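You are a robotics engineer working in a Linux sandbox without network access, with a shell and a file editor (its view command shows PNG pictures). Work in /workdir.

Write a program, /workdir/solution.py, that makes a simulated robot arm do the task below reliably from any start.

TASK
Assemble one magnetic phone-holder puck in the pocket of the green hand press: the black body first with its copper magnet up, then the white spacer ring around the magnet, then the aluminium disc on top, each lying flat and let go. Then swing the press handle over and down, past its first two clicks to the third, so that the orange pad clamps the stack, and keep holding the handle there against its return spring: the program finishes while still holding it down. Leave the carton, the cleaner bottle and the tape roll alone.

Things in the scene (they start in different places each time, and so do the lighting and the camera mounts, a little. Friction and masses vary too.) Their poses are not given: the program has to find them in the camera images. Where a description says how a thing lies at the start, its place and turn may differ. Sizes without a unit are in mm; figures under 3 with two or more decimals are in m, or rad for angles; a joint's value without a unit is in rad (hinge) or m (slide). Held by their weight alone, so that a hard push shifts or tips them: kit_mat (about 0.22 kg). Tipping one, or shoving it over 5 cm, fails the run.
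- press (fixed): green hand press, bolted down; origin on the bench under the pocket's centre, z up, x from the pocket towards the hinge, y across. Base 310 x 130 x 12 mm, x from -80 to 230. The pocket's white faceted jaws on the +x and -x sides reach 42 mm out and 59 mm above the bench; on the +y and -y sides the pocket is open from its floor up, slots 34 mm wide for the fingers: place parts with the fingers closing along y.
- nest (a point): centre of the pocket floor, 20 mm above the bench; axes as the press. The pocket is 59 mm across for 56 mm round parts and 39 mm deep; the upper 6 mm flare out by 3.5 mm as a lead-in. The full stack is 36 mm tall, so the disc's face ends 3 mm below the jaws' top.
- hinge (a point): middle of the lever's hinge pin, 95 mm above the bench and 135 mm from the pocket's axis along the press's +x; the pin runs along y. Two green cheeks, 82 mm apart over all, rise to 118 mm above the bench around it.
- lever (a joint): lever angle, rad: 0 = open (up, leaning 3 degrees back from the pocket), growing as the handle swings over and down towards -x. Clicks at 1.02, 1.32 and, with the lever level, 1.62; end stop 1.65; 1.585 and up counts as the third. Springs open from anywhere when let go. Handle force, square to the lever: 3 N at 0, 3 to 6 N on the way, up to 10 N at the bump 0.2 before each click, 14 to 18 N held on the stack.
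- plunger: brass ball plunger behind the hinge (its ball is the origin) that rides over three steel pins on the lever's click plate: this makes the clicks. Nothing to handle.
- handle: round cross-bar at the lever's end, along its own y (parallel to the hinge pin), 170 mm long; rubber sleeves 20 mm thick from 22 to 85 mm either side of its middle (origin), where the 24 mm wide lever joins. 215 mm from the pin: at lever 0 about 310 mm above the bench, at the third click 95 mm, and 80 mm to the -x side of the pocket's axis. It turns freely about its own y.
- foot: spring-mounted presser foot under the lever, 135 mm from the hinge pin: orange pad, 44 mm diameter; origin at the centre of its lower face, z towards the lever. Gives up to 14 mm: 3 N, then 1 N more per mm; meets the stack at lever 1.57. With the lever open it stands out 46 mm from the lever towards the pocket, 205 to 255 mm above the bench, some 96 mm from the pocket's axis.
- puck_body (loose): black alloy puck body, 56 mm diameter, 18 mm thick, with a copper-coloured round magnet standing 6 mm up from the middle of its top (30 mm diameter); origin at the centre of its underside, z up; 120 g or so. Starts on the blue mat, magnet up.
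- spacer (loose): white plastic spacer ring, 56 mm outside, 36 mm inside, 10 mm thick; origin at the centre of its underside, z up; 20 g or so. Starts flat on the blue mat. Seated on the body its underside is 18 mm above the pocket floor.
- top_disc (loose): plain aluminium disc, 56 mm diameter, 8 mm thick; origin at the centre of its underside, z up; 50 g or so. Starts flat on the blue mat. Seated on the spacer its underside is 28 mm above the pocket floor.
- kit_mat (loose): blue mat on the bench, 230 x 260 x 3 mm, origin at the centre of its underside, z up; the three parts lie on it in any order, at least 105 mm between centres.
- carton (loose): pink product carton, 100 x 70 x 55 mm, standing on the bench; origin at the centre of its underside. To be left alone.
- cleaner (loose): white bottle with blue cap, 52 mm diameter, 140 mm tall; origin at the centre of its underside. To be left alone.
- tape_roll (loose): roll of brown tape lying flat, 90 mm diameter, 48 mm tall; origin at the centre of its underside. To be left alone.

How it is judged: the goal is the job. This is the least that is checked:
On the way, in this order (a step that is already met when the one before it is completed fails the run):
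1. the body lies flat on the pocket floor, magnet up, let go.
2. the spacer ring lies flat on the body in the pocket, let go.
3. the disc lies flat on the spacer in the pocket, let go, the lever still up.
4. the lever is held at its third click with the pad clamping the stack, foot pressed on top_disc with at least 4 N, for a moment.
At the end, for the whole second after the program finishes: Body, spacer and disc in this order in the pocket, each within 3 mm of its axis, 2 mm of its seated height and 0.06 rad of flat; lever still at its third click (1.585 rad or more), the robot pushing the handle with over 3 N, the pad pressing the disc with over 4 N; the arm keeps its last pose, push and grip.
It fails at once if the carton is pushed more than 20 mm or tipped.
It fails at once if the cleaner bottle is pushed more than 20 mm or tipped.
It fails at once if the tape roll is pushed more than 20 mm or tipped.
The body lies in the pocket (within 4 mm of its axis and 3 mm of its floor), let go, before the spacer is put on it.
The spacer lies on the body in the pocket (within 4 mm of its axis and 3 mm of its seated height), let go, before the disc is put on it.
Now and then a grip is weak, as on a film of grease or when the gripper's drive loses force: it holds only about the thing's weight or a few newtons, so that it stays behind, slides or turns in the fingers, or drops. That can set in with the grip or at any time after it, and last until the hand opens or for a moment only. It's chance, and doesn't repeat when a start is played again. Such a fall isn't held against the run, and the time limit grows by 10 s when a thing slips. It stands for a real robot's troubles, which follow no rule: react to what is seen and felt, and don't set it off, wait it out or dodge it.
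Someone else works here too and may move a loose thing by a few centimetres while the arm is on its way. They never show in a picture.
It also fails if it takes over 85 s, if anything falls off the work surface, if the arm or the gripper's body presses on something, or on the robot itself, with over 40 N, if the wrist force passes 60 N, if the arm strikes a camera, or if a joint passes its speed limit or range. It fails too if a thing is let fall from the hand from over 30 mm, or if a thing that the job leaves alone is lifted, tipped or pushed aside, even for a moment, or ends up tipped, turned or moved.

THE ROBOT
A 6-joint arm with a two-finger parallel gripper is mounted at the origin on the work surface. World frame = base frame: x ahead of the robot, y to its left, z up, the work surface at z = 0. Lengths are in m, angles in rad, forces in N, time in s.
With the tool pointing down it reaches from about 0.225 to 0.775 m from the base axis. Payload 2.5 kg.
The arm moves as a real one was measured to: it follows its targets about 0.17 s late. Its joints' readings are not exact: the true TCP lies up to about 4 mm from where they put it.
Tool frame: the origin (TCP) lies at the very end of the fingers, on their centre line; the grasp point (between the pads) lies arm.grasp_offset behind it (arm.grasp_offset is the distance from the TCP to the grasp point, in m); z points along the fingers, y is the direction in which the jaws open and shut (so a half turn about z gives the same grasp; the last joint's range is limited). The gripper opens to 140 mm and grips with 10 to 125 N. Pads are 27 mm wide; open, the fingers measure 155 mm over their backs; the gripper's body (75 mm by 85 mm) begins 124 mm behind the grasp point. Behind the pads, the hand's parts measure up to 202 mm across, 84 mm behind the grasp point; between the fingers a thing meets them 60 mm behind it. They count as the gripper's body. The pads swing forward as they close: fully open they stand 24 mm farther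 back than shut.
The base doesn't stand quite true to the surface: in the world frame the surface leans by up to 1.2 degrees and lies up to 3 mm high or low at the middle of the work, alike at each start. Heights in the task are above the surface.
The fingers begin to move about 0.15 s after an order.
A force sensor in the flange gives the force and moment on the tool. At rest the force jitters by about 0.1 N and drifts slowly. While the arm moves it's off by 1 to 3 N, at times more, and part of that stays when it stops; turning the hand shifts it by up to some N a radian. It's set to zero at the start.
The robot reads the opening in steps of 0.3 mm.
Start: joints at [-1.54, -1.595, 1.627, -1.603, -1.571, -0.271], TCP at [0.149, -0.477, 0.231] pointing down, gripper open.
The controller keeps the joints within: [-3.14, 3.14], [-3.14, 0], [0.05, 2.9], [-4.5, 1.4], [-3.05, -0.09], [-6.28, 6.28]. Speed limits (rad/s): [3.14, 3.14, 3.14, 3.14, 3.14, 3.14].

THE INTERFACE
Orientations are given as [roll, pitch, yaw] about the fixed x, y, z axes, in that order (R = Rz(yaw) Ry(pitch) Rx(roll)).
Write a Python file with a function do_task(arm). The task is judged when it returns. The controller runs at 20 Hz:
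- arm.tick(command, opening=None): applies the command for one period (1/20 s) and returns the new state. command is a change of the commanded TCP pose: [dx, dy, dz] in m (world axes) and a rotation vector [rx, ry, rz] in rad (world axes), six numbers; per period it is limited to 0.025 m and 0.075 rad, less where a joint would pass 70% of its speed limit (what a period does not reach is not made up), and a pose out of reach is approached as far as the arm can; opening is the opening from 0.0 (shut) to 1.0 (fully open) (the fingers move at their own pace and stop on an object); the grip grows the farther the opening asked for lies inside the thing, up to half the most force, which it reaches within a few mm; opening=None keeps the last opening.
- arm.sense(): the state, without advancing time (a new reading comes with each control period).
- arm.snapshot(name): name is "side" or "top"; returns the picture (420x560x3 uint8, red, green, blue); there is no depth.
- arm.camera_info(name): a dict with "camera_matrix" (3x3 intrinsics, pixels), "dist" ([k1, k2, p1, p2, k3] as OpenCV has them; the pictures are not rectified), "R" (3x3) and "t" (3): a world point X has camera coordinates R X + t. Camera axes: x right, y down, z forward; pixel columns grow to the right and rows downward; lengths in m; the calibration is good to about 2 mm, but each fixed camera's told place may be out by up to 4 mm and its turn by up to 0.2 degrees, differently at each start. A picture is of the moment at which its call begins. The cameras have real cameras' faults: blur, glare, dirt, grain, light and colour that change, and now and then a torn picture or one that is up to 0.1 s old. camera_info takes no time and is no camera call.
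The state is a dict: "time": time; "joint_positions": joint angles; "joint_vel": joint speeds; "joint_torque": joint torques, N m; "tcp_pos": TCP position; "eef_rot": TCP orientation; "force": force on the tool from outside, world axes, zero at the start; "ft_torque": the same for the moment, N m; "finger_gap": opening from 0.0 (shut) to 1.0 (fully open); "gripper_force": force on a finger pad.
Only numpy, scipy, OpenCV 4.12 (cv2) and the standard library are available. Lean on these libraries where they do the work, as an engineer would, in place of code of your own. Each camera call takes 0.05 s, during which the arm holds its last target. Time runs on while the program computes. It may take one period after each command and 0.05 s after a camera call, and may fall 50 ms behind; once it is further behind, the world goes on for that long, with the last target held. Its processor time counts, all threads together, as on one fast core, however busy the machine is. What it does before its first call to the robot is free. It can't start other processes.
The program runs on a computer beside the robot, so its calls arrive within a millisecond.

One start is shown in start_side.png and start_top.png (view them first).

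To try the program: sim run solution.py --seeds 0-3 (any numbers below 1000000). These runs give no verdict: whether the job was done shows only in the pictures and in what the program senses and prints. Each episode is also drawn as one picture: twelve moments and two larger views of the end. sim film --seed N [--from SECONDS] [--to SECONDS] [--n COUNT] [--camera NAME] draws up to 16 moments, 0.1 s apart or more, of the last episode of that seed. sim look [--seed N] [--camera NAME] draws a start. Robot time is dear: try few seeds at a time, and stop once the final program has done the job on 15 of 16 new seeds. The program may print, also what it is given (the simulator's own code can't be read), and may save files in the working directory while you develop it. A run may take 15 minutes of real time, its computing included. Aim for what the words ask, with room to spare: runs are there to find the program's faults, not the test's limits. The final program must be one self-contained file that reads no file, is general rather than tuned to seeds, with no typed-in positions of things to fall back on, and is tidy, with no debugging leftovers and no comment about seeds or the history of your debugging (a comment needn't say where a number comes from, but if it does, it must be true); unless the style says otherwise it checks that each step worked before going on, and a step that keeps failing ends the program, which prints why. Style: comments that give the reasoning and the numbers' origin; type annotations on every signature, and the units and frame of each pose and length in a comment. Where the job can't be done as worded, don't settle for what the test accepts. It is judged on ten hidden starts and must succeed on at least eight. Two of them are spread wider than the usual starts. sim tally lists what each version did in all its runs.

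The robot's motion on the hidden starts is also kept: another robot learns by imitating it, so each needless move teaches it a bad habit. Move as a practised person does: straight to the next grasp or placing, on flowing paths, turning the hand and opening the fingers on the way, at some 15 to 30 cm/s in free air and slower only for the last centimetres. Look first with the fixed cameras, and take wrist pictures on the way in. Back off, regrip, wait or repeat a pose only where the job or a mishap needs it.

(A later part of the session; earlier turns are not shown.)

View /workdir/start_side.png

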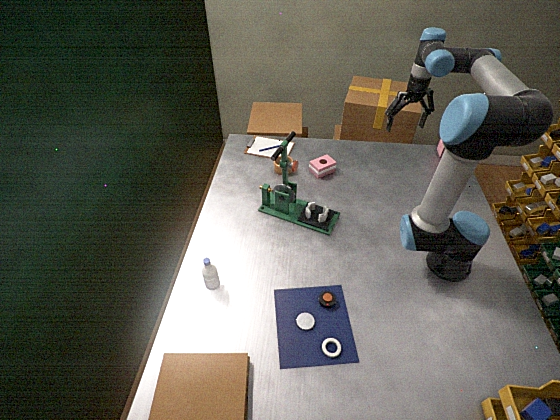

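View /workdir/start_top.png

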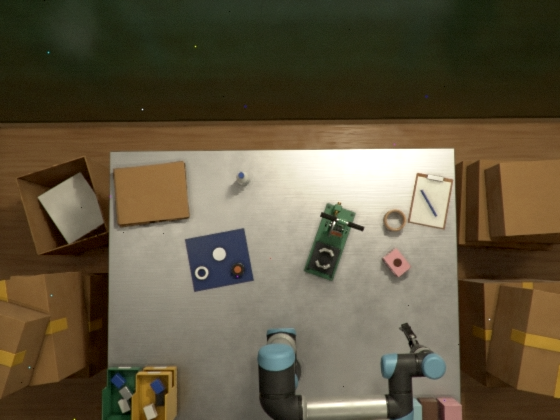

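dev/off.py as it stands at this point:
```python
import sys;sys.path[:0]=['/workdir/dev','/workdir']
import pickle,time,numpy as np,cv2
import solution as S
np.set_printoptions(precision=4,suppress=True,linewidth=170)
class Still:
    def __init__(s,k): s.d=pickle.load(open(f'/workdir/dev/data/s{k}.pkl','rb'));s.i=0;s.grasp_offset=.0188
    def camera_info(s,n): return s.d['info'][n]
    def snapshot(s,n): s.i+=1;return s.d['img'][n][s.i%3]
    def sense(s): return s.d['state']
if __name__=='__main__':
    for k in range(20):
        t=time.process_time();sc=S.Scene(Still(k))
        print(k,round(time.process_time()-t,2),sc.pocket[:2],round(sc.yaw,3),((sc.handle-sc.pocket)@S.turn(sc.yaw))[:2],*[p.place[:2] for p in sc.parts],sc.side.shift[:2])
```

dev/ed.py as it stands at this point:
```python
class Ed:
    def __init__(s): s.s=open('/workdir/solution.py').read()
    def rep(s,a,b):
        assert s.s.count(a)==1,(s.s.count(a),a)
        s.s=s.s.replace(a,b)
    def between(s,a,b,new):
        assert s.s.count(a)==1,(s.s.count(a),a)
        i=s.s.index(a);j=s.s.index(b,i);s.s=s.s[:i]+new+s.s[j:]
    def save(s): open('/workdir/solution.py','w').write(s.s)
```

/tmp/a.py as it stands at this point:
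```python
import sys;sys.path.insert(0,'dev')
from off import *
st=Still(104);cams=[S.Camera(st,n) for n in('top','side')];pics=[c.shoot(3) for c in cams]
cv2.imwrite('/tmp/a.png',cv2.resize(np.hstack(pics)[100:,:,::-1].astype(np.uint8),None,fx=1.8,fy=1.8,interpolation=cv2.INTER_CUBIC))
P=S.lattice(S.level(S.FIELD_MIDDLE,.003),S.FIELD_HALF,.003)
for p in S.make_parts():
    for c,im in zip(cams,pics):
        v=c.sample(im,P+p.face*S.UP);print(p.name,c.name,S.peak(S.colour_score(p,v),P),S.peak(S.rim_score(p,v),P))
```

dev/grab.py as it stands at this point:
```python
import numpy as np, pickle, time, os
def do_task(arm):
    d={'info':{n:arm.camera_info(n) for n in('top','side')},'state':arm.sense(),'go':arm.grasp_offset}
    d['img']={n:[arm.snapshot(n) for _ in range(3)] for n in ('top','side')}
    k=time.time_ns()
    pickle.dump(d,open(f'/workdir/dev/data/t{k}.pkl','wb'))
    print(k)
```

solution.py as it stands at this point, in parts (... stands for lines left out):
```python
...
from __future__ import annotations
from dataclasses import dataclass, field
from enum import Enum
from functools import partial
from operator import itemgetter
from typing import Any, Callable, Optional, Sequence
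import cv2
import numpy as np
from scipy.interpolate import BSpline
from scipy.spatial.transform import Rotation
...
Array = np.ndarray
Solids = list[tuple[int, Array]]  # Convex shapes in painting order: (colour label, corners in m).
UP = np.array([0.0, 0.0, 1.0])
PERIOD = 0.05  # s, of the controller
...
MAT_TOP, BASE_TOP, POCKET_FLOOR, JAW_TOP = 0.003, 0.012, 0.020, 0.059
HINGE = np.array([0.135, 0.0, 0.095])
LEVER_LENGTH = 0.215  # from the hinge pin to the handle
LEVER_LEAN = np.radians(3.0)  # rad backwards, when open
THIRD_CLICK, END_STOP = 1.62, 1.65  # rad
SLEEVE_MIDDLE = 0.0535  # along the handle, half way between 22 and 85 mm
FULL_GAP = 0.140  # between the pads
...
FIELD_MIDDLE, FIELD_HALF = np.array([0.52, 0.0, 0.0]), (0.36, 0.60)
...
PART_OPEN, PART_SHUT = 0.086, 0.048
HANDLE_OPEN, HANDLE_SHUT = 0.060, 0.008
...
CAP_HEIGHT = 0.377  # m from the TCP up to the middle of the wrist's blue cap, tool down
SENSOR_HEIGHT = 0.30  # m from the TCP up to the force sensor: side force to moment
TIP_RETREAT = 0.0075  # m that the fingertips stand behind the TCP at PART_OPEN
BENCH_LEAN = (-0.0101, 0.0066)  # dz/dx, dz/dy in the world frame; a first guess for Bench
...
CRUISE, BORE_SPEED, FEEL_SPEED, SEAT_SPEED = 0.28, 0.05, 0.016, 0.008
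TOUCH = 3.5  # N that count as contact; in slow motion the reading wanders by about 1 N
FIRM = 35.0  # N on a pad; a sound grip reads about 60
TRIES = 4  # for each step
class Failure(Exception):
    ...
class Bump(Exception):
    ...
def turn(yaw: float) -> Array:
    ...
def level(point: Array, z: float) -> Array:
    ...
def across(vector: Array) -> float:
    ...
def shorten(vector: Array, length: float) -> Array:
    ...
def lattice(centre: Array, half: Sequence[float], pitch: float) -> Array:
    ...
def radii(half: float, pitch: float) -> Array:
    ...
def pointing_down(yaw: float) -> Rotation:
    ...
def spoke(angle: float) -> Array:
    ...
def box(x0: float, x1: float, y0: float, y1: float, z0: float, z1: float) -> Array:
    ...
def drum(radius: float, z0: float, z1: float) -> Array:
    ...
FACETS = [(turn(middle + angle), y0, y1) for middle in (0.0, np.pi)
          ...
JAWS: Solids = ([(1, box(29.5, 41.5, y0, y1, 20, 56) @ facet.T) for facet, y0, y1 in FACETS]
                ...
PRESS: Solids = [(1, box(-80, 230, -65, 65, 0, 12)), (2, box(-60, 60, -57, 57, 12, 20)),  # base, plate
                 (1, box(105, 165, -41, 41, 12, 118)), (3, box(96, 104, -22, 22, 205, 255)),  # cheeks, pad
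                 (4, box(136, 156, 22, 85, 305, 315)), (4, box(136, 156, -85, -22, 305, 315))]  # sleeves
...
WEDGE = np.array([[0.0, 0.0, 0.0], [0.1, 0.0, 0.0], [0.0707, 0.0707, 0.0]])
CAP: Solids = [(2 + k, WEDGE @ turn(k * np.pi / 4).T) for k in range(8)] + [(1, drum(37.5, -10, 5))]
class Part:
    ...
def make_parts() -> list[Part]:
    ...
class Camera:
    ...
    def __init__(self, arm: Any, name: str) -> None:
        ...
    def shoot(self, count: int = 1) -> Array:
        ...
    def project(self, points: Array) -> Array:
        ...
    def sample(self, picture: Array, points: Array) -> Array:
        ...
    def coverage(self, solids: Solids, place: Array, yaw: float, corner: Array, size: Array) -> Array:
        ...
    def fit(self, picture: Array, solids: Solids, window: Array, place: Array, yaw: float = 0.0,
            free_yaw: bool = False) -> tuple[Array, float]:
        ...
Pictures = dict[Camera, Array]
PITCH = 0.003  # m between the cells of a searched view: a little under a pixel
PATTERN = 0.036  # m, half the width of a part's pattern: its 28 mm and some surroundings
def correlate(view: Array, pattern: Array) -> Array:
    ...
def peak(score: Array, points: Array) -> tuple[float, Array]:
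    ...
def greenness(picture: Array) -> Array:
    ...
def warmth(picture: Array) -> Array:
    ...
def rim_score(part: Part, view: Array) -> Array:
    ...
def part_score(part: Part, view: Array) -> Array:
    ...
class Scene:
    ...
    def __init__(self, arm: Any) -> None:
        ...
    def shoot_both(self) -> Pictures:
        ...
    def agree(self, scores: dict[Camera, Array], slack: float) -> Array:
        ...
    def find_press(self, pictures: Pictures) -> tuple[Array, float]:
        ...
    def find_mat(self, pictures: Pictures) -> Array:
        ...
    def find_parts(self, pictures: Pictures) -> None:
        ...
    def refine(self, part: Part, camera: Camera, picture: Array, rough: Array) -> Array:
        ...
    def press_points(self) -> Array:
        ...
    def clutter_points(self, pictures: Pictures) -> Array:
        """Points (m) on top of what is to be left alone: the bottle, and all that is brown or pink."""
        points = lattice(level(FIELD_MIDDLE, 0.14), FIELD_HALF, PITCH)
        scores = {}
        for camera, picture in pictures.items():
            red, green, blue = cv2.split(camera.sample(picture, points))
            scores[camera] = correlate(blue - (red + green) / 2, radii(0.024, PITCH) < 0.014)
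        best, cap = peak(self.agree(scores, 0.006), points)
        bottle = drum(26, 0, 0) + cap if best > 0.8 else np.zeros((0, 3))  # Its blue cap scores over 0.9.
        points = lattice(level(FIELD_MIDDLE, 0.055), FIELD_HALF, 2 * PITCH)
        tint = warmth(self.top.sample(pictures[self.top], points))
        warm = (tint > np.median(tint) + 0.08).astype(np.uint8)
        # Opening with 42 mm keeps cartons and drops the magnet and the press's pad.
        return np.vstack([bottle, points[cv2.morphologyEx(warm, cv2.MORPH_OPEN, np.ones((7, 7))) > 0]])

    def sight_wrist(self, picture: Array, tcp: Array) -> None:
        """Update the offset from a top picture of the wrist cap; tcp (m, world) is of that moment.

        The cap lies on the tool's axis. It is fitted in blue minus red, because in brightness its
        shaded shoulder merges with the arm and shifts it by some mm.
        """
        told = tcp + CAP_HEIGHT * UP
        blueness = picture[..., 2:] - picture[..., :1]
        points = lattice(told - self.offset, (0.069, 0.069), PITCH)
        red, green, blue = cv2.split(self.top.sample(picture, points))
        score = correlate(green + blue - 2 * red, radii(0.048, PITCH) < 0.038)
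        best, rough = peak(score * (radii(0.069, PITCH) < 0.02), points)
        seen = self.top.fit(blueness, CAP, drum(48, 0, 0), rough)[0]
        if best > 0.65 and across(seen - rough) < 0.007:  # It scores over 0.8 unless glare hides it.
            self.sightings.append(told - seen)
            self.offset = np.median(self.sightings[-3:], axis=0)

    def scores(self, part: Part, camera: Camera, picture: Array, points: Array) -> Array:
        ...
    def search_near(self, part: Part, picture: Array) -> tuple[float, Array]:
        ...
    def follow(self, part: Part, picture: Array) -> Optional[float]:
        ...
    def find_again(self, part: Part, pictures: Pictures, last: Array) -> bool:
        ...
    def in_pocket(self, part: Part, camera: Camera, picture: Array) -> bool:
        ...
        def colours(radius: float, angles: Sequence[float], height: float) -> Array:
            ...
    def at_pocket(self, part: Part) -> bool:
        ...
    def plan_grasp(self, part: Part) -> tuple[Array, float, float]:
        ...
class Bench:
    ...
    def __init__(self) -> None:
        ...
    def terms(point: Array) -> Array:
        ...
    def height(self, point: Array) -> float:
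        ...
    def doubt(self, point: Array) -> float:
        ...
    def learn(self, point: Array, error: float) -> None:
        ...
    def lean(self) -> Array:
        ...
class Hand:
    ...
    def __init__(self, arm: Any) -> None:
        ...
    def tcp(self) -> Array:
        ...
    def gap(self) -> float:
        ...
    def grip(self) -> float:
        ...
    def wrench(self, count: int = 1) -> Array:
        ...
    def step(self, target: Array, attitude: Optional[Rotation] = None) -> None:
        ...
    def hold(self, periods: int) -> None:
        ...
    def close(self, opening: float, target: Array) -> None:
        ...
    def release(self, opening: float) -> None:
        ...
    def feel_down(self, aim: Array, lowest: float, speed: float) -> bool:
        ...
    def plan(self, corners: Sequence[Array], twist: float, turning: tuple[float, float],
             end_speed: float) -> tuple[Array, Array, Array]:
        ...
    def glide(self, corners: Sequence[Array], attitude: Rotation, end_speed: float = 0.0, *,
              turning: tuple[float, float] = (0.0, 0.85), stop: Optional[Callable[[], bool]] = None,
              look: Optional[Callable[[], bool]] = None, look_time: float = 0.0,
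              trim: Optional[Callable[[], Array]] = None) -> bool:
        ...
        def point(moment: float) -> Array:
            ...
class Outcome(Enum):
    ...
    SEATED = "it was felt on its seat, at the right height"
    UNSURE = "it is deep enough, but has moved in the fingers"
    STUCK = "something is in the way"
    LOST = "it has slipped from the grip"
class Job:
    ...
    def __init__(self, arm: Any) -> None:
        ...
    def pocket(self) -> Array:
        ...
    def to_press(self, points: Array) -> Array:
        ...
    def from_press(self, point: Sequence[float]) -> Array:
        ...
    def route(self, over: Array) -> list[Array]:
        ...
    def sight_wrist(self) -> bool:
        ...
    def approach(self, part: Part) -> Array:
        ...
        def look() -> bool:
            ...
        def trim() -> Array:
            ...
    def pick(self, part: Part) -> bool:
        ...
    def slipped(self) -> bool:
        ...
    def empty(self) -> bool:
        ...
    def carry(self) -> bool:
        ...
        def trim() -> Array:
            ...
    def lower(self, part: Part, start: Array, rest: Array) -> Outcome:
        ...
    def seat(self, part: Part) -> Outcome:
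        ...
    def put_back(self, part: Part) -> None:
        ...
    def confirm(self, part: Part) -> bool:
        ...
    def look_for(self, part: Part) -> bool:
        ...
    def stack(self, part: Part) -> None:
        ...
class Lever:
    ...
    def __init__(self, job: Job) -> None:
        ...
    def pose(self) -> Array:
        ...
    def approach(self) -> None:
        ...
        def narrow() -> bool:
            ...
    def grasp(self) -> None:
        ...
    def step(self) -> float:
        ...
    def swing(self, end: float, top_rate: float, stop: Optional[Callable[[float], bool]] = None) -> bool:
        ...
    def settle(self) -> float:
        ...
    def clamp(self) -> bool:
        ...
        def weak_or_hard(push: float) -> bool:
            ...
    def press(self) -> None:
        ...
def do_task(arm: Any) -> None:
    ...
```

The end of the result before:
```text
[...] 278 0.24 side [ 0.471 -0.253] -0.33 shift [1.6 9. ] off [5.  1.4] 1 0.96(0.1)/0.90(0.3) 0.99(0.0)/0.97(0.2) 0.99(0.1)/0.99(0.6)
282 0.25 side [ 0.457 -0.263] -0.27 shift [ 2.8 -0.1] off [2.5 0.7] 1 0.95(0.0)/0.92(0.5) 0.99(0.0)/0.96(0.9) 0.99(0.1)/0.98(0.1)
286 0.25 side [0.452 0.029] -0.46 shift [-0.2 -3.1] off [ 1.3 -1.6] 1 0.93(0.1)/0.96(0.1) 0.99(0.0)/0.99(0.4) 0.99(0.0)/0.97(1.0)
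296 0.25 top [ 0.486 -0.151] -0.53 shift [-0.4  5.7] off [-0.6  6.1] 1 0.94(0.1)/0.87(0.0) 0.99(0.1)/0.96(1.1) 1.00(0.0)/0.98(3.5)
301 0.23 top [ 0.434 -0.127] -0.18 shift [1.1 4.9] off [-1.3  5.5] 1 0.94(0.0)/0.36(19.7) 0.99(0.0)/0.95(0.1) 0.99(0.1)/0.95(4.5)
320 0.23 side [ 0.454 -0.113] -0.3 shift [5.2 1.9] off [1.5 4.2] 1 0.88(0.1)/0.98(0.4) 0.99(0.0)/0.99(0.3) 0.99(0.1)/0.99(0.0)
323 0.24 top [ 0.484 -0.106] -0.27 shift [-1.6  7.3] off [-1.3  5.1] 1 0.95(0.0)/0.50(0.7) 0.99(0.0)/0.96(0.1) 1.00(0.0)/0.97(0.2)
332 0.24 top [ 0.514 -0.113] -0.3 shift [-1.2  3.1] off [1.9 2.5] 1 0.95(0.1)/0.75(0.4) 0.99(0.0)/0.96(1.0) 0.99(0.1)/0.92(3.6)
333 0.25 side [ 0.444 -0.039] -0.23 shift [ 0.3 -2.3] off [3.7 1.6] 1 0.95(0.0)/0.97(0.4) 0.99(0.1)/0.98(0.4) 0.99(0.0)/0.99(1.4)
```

```bash
cd /workdir && cat > dev/ov.py <<'E'
import sys;sys.path.insert(0,'dev')
from off import *
tiles=[]
for k in sys.argv[1:]:
    sc=S.Scene(Still(k));im=sc.top.shoot(3).clip(0,255).astype(np.uint8)
    f=3;im=cv2.resize(im,None,fx=f,fy=f,interpolation=cv2.INTER_CUBIC)
    P=lambda p:tuple(np.round((sc.top.project(np.array(p))+.5)*f-.5).astype(int))
    n=len(sc.press_points())
    for p in sc.fixtures[n:]: cv2.circle(im,P(p),1,(255,0,255),-1)
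    for l,s in S.JAWS[6:]:
        for p in s@S.turn(sc.yaw).T+sc.pocket: cv2.circle(im,P(p),1,(255,0,0),-1)
    for p in S.PRESS[0][1]@S.turn(sc.yaw).T+sc.pocket: cv2.circle(im,P(p),3,(255,0,0),-1)
    ch=[]
    for part in sc.parts:
        for p in S.drum(28,0,0)+part.place+part.face*S.UP: cv2.circle(im,P(p),1,(255,0,0),-1)
        cv2.putText(im,part.name[0],P(part.place),0,.7,(0,255,0),2)
        a,y,g=sc.plan_grasp(part);ch.append((round(np.degrees(y-sc.yaw)),round(g,3)))
        part_place=part.place
        for s in(-1,1): cv2.line(im,P(a+S.turn(y)@[-.0135,s*.043,0]),P(a+S.turn(y)@[.0135,s*.043,0]),(255,255,0),2)
        part.place=sc.pocket+part.seat*S.UP
    print(k,ch)
    c=P([.5,.05,0]);x0=max(c[0]-450,0);y0=max(c[1]-260,0)
    t=cv2.resize(im[y0:y0+520,x0:x0+900],(630,364),interpolation=cv2.INTER_AREA);cv2.putText(t,k,(5,20),0,.7,(255,255,0),2);tiles.append(t)
while len(tiles)%3: tiles.append(0*tiles[0])
cv2.imwrite('/tmp/a.png',np.vstack([np.hstack(tiles[i:i+3]) for i in range(0,len(tiles),3)])[...,::-1])
E
python3 dev/ov.py 211 213 239 241 243 247 267 282 286 301 320 323
```

View /tmp/a.png

```text
211 [(0, np.float64(0.003)), (0, np.float64(0.003)), (0, np.float64(0.003))]
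213 [(0, np.float64(0.003)), (0, np.float64(0.003)), (0, np.float64(0.003))]
239 [(0, np.float64(0.003)), (0, np.float64(0.003)), (0, np.float64(0.003))]
241 [(0, np.float64(0.003)), (0, np.float64(0.003)), (0, np.float64(0.003))]
243 [(-35, np.float64(0.003)), (0, np.float64(0.003)), (0, np.float64(0.003))]
247 [(0, np.float64(0.003)), (0, np.float64(0.003)), (0, np.float64(0.003))]
267 [(0, np.float64(0.003)), (0, np.float64(0.003)), (0, np.float64(0.003))]
282 [(0, np.float64(0.003)), (0, np.float64(0.003)), (0, np.float64(0.003))]
286 [(0, np.float64(0.003)), (0, np.float64(0.003)), (0, np.float64(0.003))]
301 [(0, np.float64(0.003)), (0, np.float64(0.003)), (0, np.float64(0.003))]
320 [(0, np.float64(0.003)), (0, np.float64(0.003)), (0, np.float64(0.003))]
323 [(0, np.float64(0.003)), (0, np.float64(0.003)), (0, np.float64(0.003))]
```

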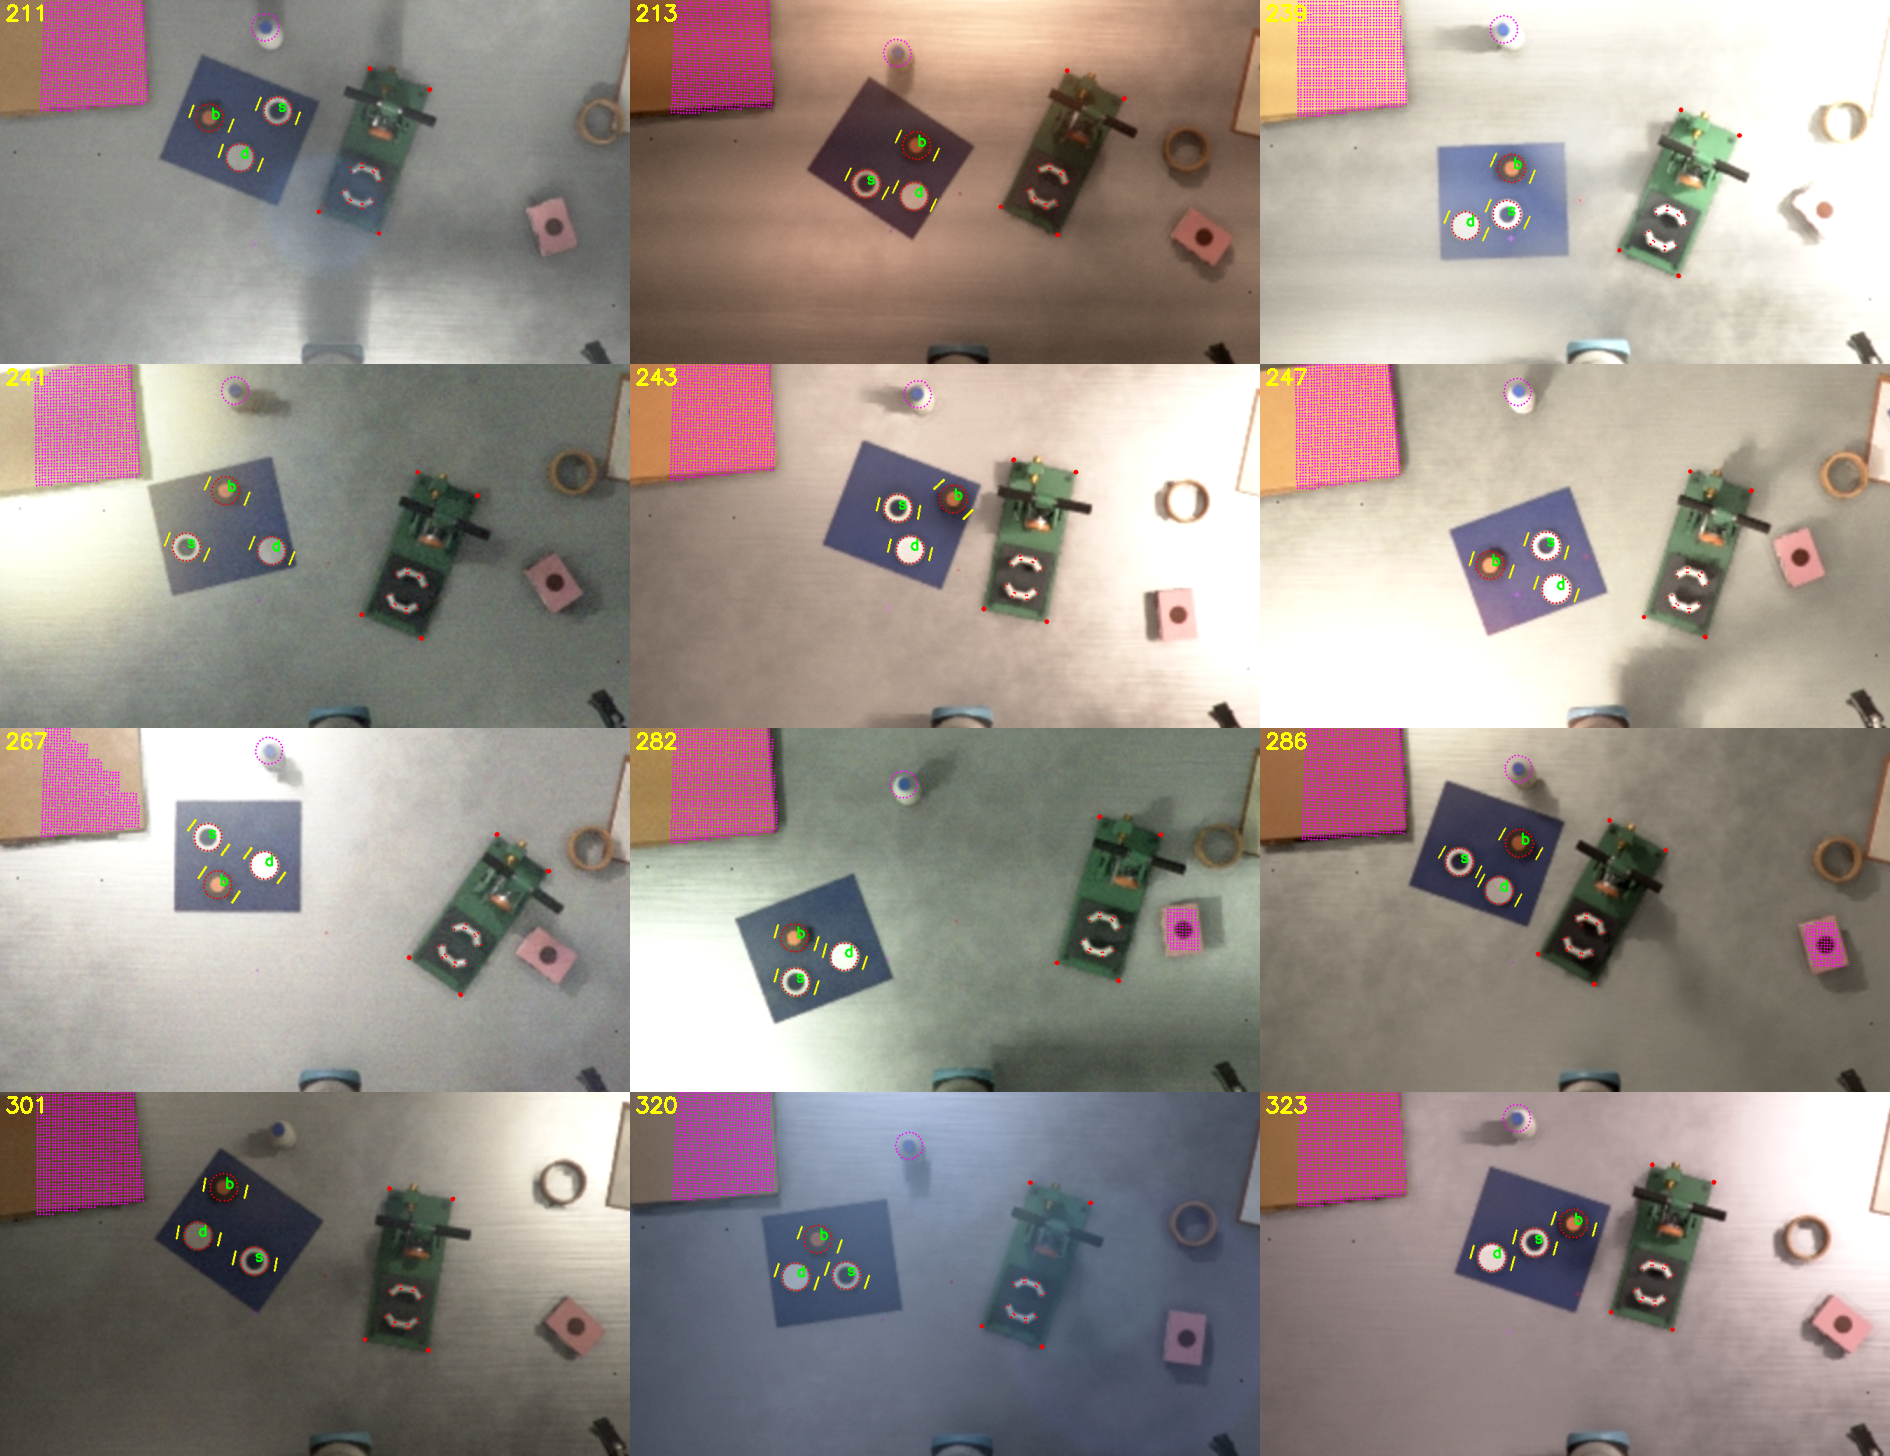

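```bash
cd /workdir && cat > /tmp/c.py <<'E'
import sys;sys.path.insert(0,'/workdir/dev')
from off import *
tiles=[]
for k in [0,1,2,5,8,13,16,104,211,213,217,220,239,241,243,247,248,265,267,278,282,286,296,301,320,323,332,333]:
    sc=S.Scene(Still(k));pic=sc.top.shoot(3)
    points = S.lattice(S.level(S.FIELD_MIDDLE, 0.055), S.FIELD_HALF, 2 * S.PITCH)
    v=sc.top.sample(pic, points)
    r,g,b=cv2.split(v)
    tint=(r-g)/(r+g+b+30)
    warm=(tint>np.median(tint)+0.035).astype(np.uint8)
    m=cv2.morphologyEx(warm,cv2.MORPH_CLOSE,np.ones((9,9)))
    m=cv2.morphologyEx(m,cv2.MORPH_OPEN,np.ones((8,8)))
    o=v.copy();o[m>0]=o[m>0]*.5+[0,127,0]
    o=np.rot90(o.clip(0,255).astype(np.uint8).transpose(1,0,2),2).copy()
    o=cv2.resize(o,None,fx=2,fy=2);cv2.putText(o,str(k),(5,20),0,.7,(255,255,0),2);tiles.append(o)
cv2.imwrite('/tmp/a.png',np.vstack([np.hstack(tiles[i:i+4]) for i in range(0,len(tiles),4)])[...,::-1])
E
python3 /tmp/c.py
```

View /tmp/a.png

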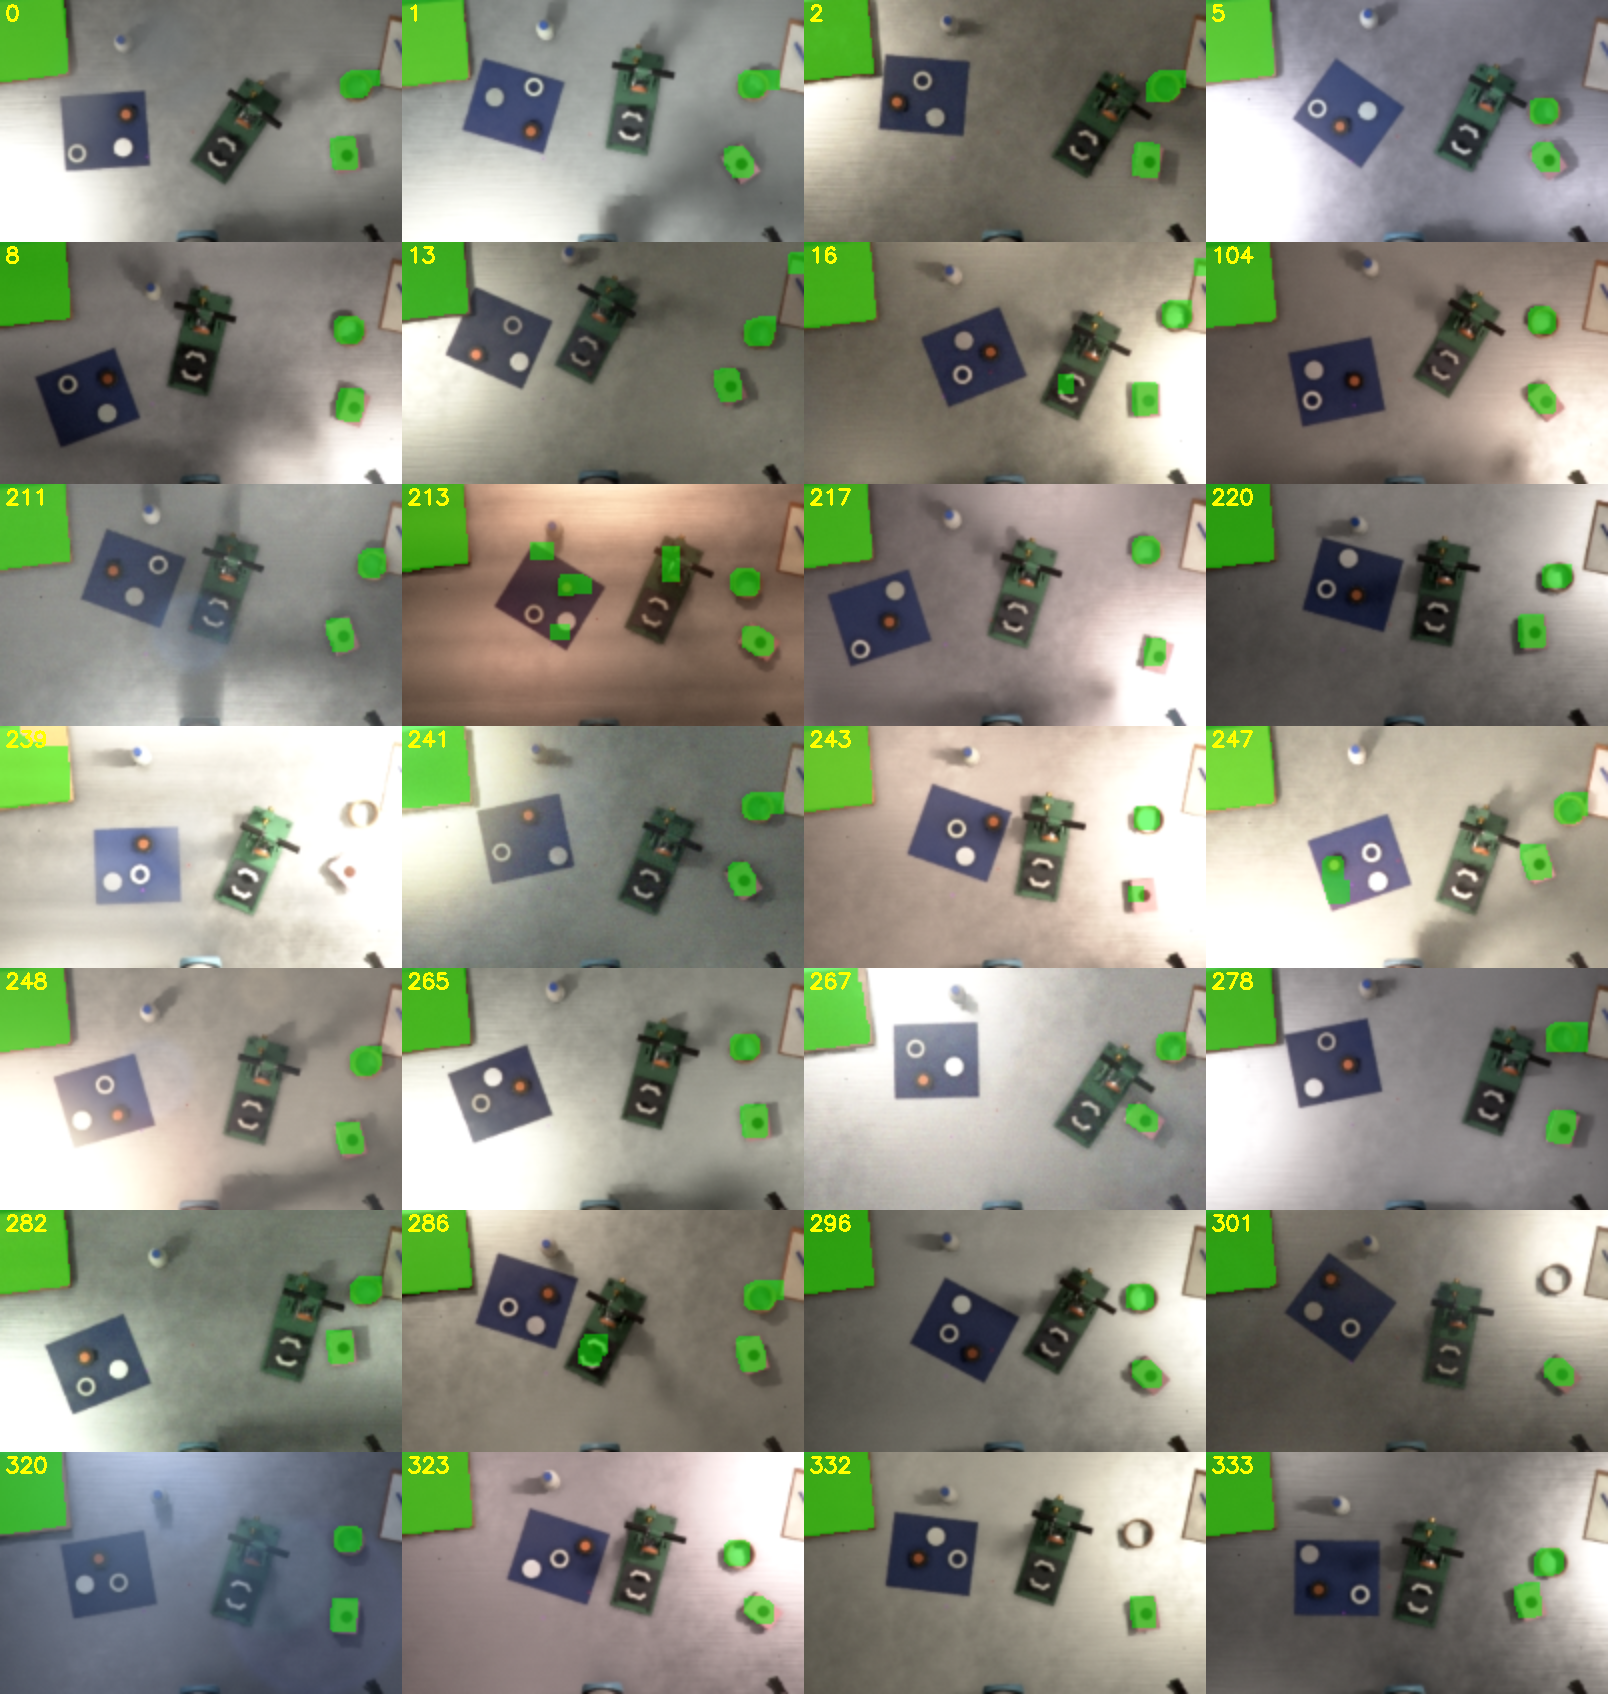

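```bash
cd /workdir && sed -i 's/    warm=(tint>np.median(tint)+0.035).astype(np.uint8)/    w=S.warmth(v);warm=cv2.medianBlur(((tint>np.median(tint)+0.035)\&(w>np.median(w))).astype(np.uint8),3)/' /tmp/c.py && python3 /tmp/c.py
```

View /tmp/a.png

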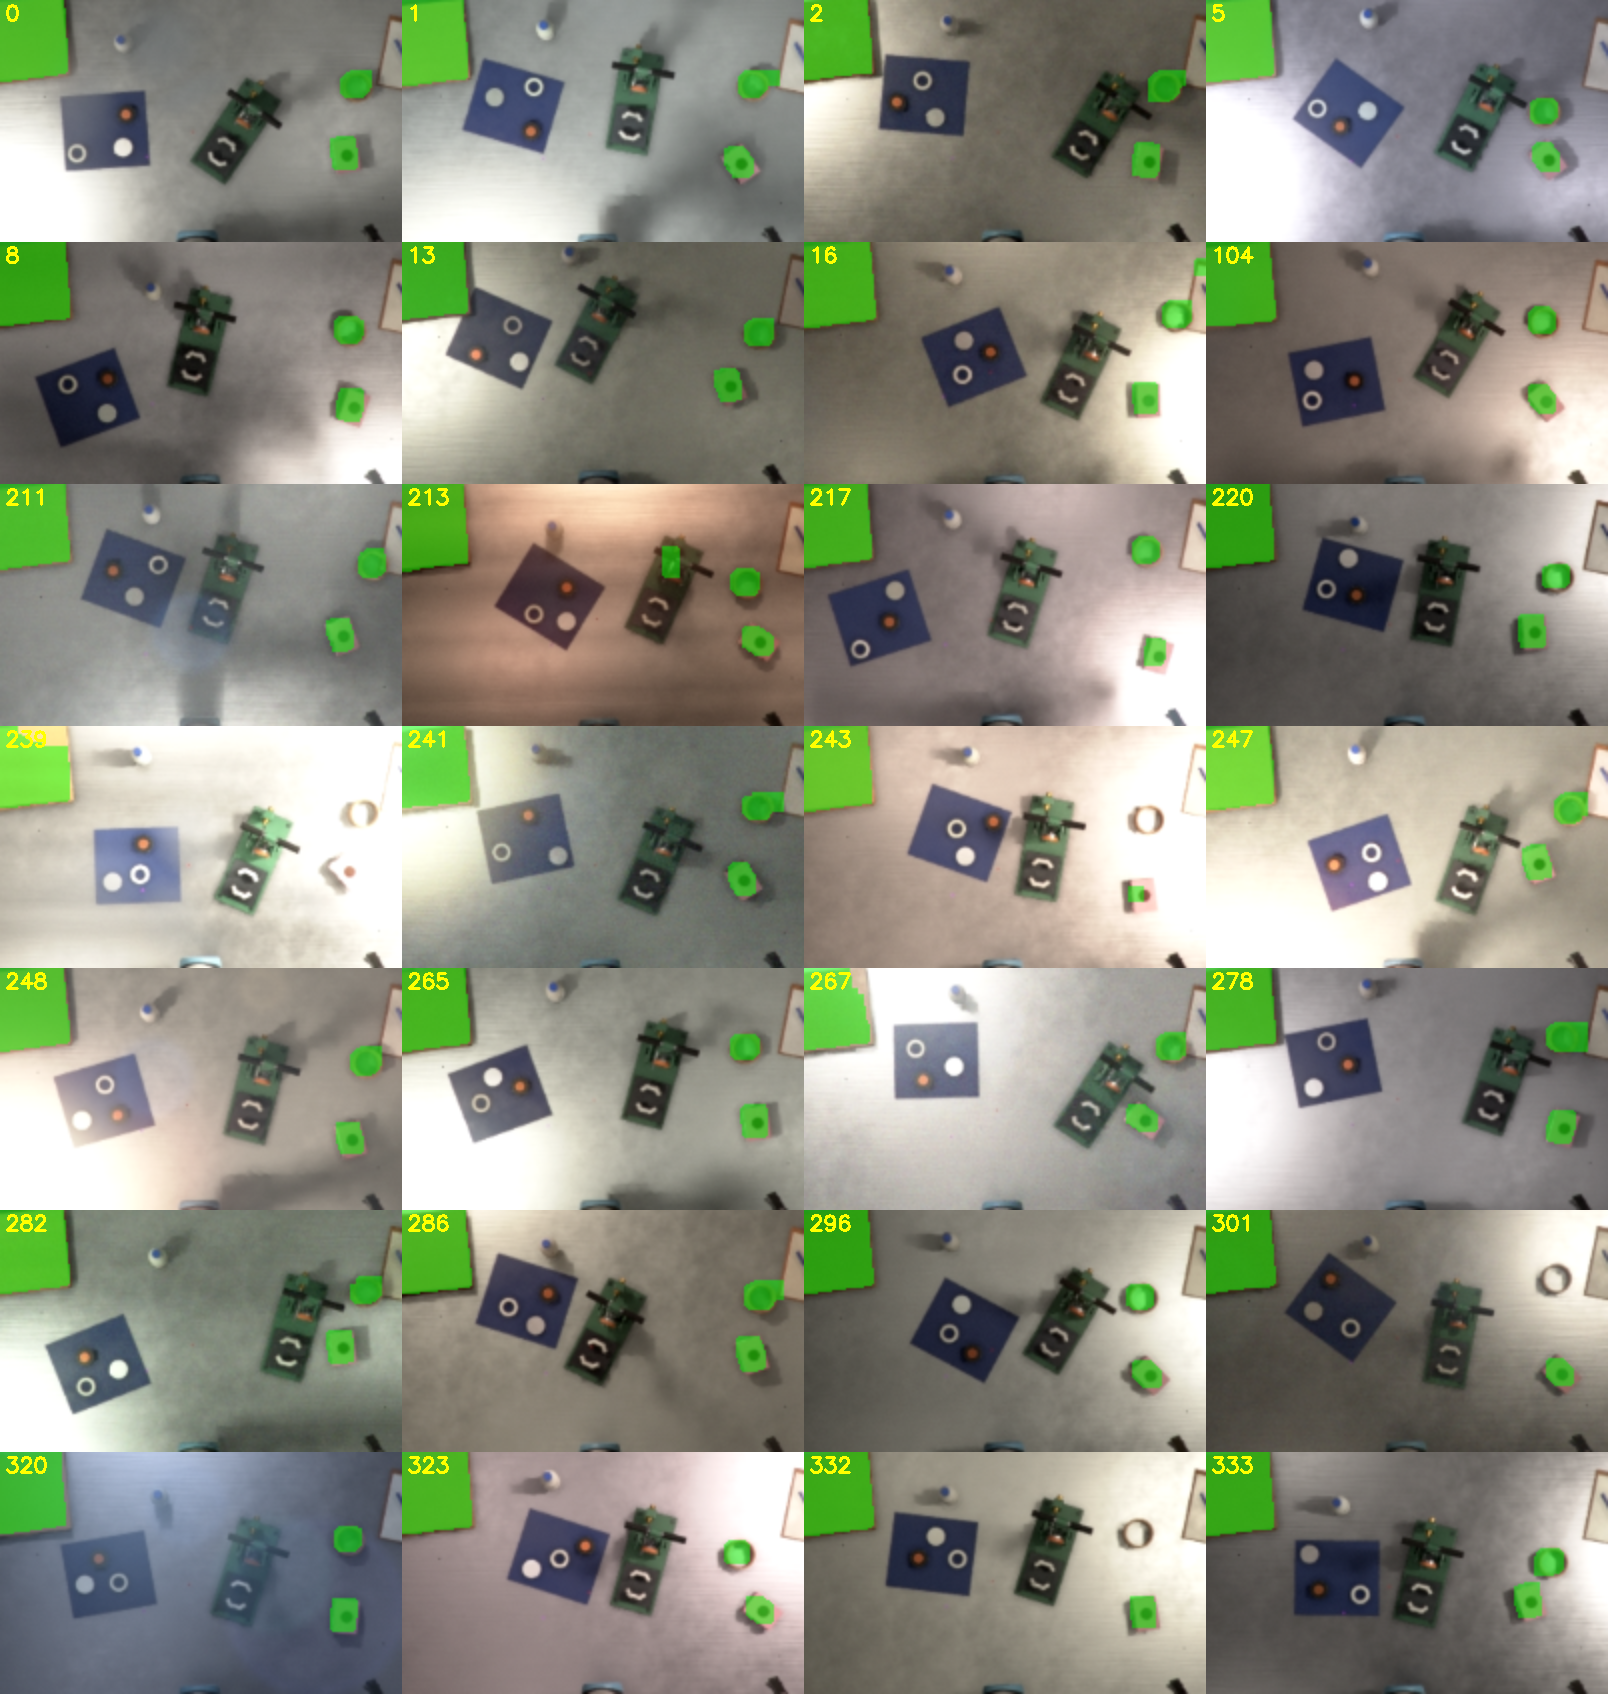

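```bash
cd /workdir && python3 - <<'E'
import sys;sys.path.insert(0,'dev')
from ed import Ed
e=Ed()
e.between("""        tint = warmth(self.top.sample(pictures[self.top], points))
        warm = (tint""","""
    def sight_wrist(self, picture""",'''        view = self.top.sample(pictures[self.top], points)
        pink, tint = (view[..., 0] - view[..., 1]) / (view.sum(2) + 30), warmth(view)
        mask = cv2.medianBlur(((pink > np.median(pink) + 0.035) & (tint > np.median(tint))).astype(np.uint8), 3)
        # Closing with 54 mm fills the carton's label and the roll's hole; opening with 42 mm drops the magnet.
        mask = cv2.morphologyEx(cv2.morphologyEx(mask, cv2.MORPH_CLOSE, np.ones((9, 9))), cv2.MORPH_OPEN, np.ones((7, 7)))
        return np.vstack([bottle, points[mask > 0]])
''')
e.rep("""        mask = cv2.morphologyEx(cv2.morphologyEx(mask, cv2.MORPH_CLOSE, np.ones((9, 9))), cv2.MORPH_OPEN, np.ones((7, 7)))
        return np.vstack([bottle, points[mask > 0]])
""","""        mask = cv2.morphologyEx(mask, cv2.MORPH_CLOSE, np.ones((9, 9)))
        return np.vstack([bottle, points[cv2.morphologyEx(mask, cv2.MORPH_OPEN, np.ones((7, 7))) > 0]])
""")
e.save()
E
cat > /tmp/d.py <<'E'
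import sys,glob,re;sys.path.insert(0,'/workdir/dev')
from off import *
for f in sorted(glob.glob('/workdir/dev/data/s*.pkl')):
    k=re.search(r's(\d+)\.pkl',f)[1]
    sc=S.Scene(Still(k));c=sc.fixtures[len(sc.press_points()):]
    pics=sc.shoot_both();pts=S.lattice(sc.find_mat(pics),(.21,.21),S.PITCH)
    best=[round(S.peak(sc.agree({cam:sc.scores(p,cam,pic,pts) for cam,pic in pics.items()},.018),pts)[0],2) for p in sc.parts]
    print(k,len(c),[round(np.linalg.norm((c-p.place)[:,:2],axis=1).min(),3).item() for p in sc.parts],best,[round(S.across(p.place-sc.find_mat(pics)),3) for p in sc.parts])
E
python3 /tmp/d.py; cat dev/capcal.py dev/rec.py dev/pl.py | head -90
```

```text
0 1867 [0.188, 0.236, 0.273] [0.96, 0.98, 0.99] [0.073, 0.119, 0.066]
1 1918 [0.241, 0.151, 0.088] [0.96, 0.99, 0.99] [0.114, 0.097, 0.042]
10 1908 [0.166, 0.118, 0.199] [0.94, 0.98, 0.99] [0.072, 0.072, 0.057]
104 1885 [0.296, 0.26, 0.185] [0.8, 0.84, 0.98] [0.051, 0.104, 0.079]
11 1639 [0.205, 0.26, 0.297] [0.97, 0.94, 0.98] [0.056, 0.04, 0.075]
12 1803 [0.175, 0.088, 0.105] [0.96, 0.98, 0.99] [0.061, 0.044, 0.065]
13 1731 [0.121, 0.131, 0.207] [0.95, 0.98, 0.99] [0.088, 0.055, 0.088]
14 1827 [0.252, 0.163, 0.228] [0.96, 0.99, 0.98] [0.077, 0.058, 0.073]
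15 1635 [0.302, 0.203, 0.198] [0.96, 0.99, 0.99] [0.06, 0.081, 0.059]
16 2007 [0.234, 0.278, 0.175] [0.91, 0.95, 0.99] [0.052, 0.069, 0.054]
17 1825 [0.214, 0.217, 0.258] [0.95, 0.98, 0.98] [0.027, 0.08, 0.126]
18 1925 [0.244, 0.156, 0.237] [0.96, 0.98, 0.98] [0.031, 0.072, 0.06]
19 1582 [0.18, 0.222, 0.117] [0.93, 0.98, 0.98] [0.04, 0.087, 0.084]
2 1906 [0.106, 0.139, 0.221] [0.96, 0.98, 0.98] [0.091, 0.047, 0.072]
211 1906 [0.126, 0.129, 0.214] [0.96, 0.97, 0.98] [0.049, 0.099, 0.061]
213 2058 [0.003, 0.103, 0.081] [0.95, 0.98, 0.99] [0.062, 0.072, 0.098]
217 1773 [0.19, 0.259, 0.11] [0.94, 0.98, 0.99] [0.046, 0.105, 0.105]
220 1851 [0.184, 0.171, 0.076] [0.96, 0.98, 0.98] [0.04, 0.067, 0.083]
239 1250 [0.241, 0.301, 0.27] [0.95, 0.98, 0.98] [0.077, 0.033, 0.077]
241 1885 [0.163, 0.174, 0.287] [0.96, 0.97, 0.98] [0.066, 0.1, 0.101]
243 1557 [0.182, 0.196, 0.276] [0.89, 0.96, 0.97] [0.125, 0.016, 0.078]
247 1950 [0.255, 0.274, 0.363] [0.92, 0.98, 0.98] [0.084, 0.037, 0.079]
248 1903 [0.256, 0.157, 0.232] [0.94, 0.98, 0.98] [0.058, 0.044, 0.11]
265 1858 [0.194, 0.178, 0.116] [0.95, 0.98, 0.99] [0.058, 0.074, 0.057]
267 1661 [0.19, 0.13, 0.193] [0.96, 0.99, 0.99] [0.072, 0.079, 0.05]
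278 1993 [0.211, 0.144, 0.17] [0.93, 0.98, 0.99] [0.032, 0.07, 0.111]
282 1900 [0.216, 0.304, 0.287] [0.94, 0.98, 0.98] [0.047, 0.079, 0.06]
286 2052 [0.113, 0.117, 0.171] [0.95, 0.98, 0.97] [0.066, 0.063, 0.076]
296 1836 [0.319, 0.252, 0.167] [0.9, 0.98, 0.99] [0.081, 0.041, 0.074]
3 1718 [0.277, 0.161, 0.253] [0.95, 0.98, 0.99] [0.05, 0.099, 0.047]
301 1604 [0.158, 0.253, 0.128] [0.66, 0.98, 0.98] [0.111, 0.049, 0.095]
320 1771 [0.132, 0.225, 0.179] [0.92, 0.99, 0.99] [0.057, 0.038, 0.079]
323 1816 [0.197, 0.211, 0.212] [0.72, 0.97, 0.99] [0.077, 0.013, 0.103]
332 1684 [0.157, 0.168, 0.102] [0.85, 0.97, 0.97] [0.028, 0.097, 0.059]
333 1873 [0.222, 0.25, 0.123] [0.96, 0.98, 0.99] [0.053, 0.097, 0.103]
4 1915 [0.252, 0.327, 0.184] [0.95, 0.95, 0.98] [0.054, 0.088, 0.061]
5 1803 [0.247, 0.158, 0.253] [0.92, 0.97, 0.98] [0.053, 0.107, 0.048]
6 1868 [0.239, 0.149, 0.22] [0.95, 0.98, 0.99] [0.072, 0.102, 0.064]
7 1925 [0.172, 0.153, 0.236] [0.95, 0.99, 0.99] [0.048, 0.087, 0.074]
8 1946 [0.209, 0.192, 0.303] [0.95, 0.98, 0.99] [0.097, 0.063, 0.086]
9 1833 [0.207, 0.293, 0.319] [0.93, 0.99, 0.99] [0.082, 0.108, 0.066]
import sys;sys.path.insert(0,'/workdir/dev')
from off import *
from pl import L
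import io,contextlib
class Replay:
    def __init__(s,d): s.d=d;s.i=0;s.grasp_offset=.0188
    def camera_info(s,n): return s.d['info'][n]
    def snapshot(s,n): s.i+=1;assert s.d['pics'][s.i-1][0]==n;return s.d['pics'][s.i-1][2]
    def sense(s): return s.d['pics'][0][1]
def chroma(p): return (100*p/(p.sum(2,keepdims=True)+20)).astype(np.float32)
def pie(first,r,z0,z1,n=8):
    out=[]
    for k in range(n):
        a=np.linspace(k,k+1,5)*2*np.pi/n
        out.append((first+k,np.array([[0,0,z] for z in(z0,z1)]+[[r*np.cos(t),r*np.sin(t),z] for t in a for z in(z0,z1)])/1e3))
    return out
if __name__=='__main__':
  M=S.backdrop(2,0)+[(1,S.drum(38,-10,5))]
  d2=lambda p:p[...,1:]-p[...,:1]
  V={'diff':(lambda p:(p[...,2:]-p[...,:1]),M),'d2':(d2,M),'sq':(lambda p:d2(np.sqrt(p+5)*20),M),'sqb':(lambda p:d2(np.sqrt(p+5)*20)[...,1:],M),
   'plain':(d2,[(1,S.drum(38,-10,5))]),'r37':(d2,S.backdrop(2,0)+[(1,S.drum(36.5,-10,5))]),'r39':(d2,S.backdrop(2,0)+[(1,S.drum(39.5,-10,5))])}
  A=[];touch=[]
  for k in (0,1,3,4,5,6,7,8):
    d=L(f'a{k}')
    with contextlib.redirect_stdout(io.StringIO()): sc=S.Scene(Replay(d))
    R=S.turn(sc.yaw);T=d['ticks']
    i=[j for j in range(1,len(T)) if T[j][1]>.6 and T[j-1][1]<.4][0];rel=T[i+5][2];t=rel['time']
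    tops=[(s,im.astype(np.float32)) for n,s,im in d['pics'] if n=='top']
    after=[im for s,im in tops if s['time']>t][:3];before=[(s,im) for s,im in tops if 1<s['time']<t and S.across(s['tcp_pos']-rel['tcp_pos'])<.03]
    b=sc.parts[0];m=[(1,S.drum(15,24,24))]
    seen=np.mean([sc.top.fit(im,m,S.drum(24,24,24),S.level(sc.pocket,.02))[0] for im in after],0)
    truth=((rel['tcp_pos']-seen)@R)[:2]*1e3;row=[]
    for nm,(f,mod) in V.items():
        o=np.mean([(s['tcp_pos']+.377*S.UP-sc.top.fit(f(im),mod,S.drum(48,0,0),s['tcp_pos']+.377*S.UP-sc.offset)[0]) for s,im in before],0)
        row.append((o@R)[:2]*1e3-truth)
    A.append(row)
    f,mod=V['d2'];st=tops[0][0]['tcp_pos']
    print('   ',[ (round(s['tcp_pos'][1],2),((s['tcp_pos']+.377*S.UP-sc.top.fit(f(im),mod,S.drum(48,0,0),s['tcp_pos']+.377*S.UP-sc.offset)[0])[:2]*1e3).round(1)) for s,im in tops[2::3]])
    print(k,'part-jaws',(((seen-sc.pocket)@R)[:2]*1e3).round(1),'handle',(((sc.handle-sc.pocket)@R)[:2]*1e3).round(1),'truth',truth.round(1),*[f'{n}{r.round(1)}' for n,r in zip(V,row)])
  print(np.mean(A,0).round(2).T,np.std(A,0).round(2).T,sep='\n')
import pickle, time
class Rec:
    """Development wrapper: records every call to the arm."""
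    def __init__(s,arm): s.a=arm;s.ticks=[];s.pics=[];s.grasp_offset=arm.grasp_offset;s.notes=[]
    def tick(s,c,opening=None):
        st=s.a.tick(c,opening);s.ticks.append((list(c),opening,st));return st
    def sense(s): return s.a.sense()
    def snapshot(s,n):
        st=s.a.sense();im=s.a.snapshot(n);s.pics.append((n,st,im));return im
    def camera_info(s,n): return s.a.camera_info(n)
    def note(s,*a): s.notes.append((s.a.sense()['time'],)+a)
    def save(s):
        k=time.time_ns();print('LOG',k);P=s.pics
        if len(P)>75:
            near=lambda i,j:0<=j<len(P) and abs(P[i][1]['time']-P[j][1]['time'])<.07
            s.pics=[p for i,p in enumerate(P) if i<6 or near(i,i-1) or near(i,i+1)][:75]
        pickle.dump(dict(ticks=s.ticks,pics=s.pics,notes=s.notes,info={n:s.a.camera_info(n) for n in('top','side')}),open(f'/workdir/dev/logs/t{k}.pkl','wb'))
from v0 import *
def L(n): return pickle.load(open(f'/workdir/dev/logs/{n}.pkl','rb'))
def table(d,t0,t1,every=1):
    cmd=None
    for i,(c,o,s) in enumerate(d['ticks']):
        if cmd is None: cmd=np.array([0.14862671,-0.47740816,0.23119886])
        cmd=cmd+c[:3]
        if t0<=s['time']<=t1 and i%every==0: print(f"{s['time']:.2f} cmd",np.round(cmd*1e3,1),'err',np.round((s['tcp_pos']-cmd)*1e3,1),'F',np.round(s['force'],1),'M',np.round(s['ft_torque'],2),f"g {s['finger_gap']*140:.1f} {s['gripper_force']:.0f}")
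def crop(c,im,p,r=45,k=5):
    u=np.round(c.proj(p)).astype(int);im=np.pad(im,((r,r),(r,r),(0,0)))
    return cv2.resize(im[u[1]:u[1]+2*r,u[0]:u[0]+2*r],None,fx=k,fy=k,interpolation=cv2.INTER_CUBIC)[...,::-1]
```

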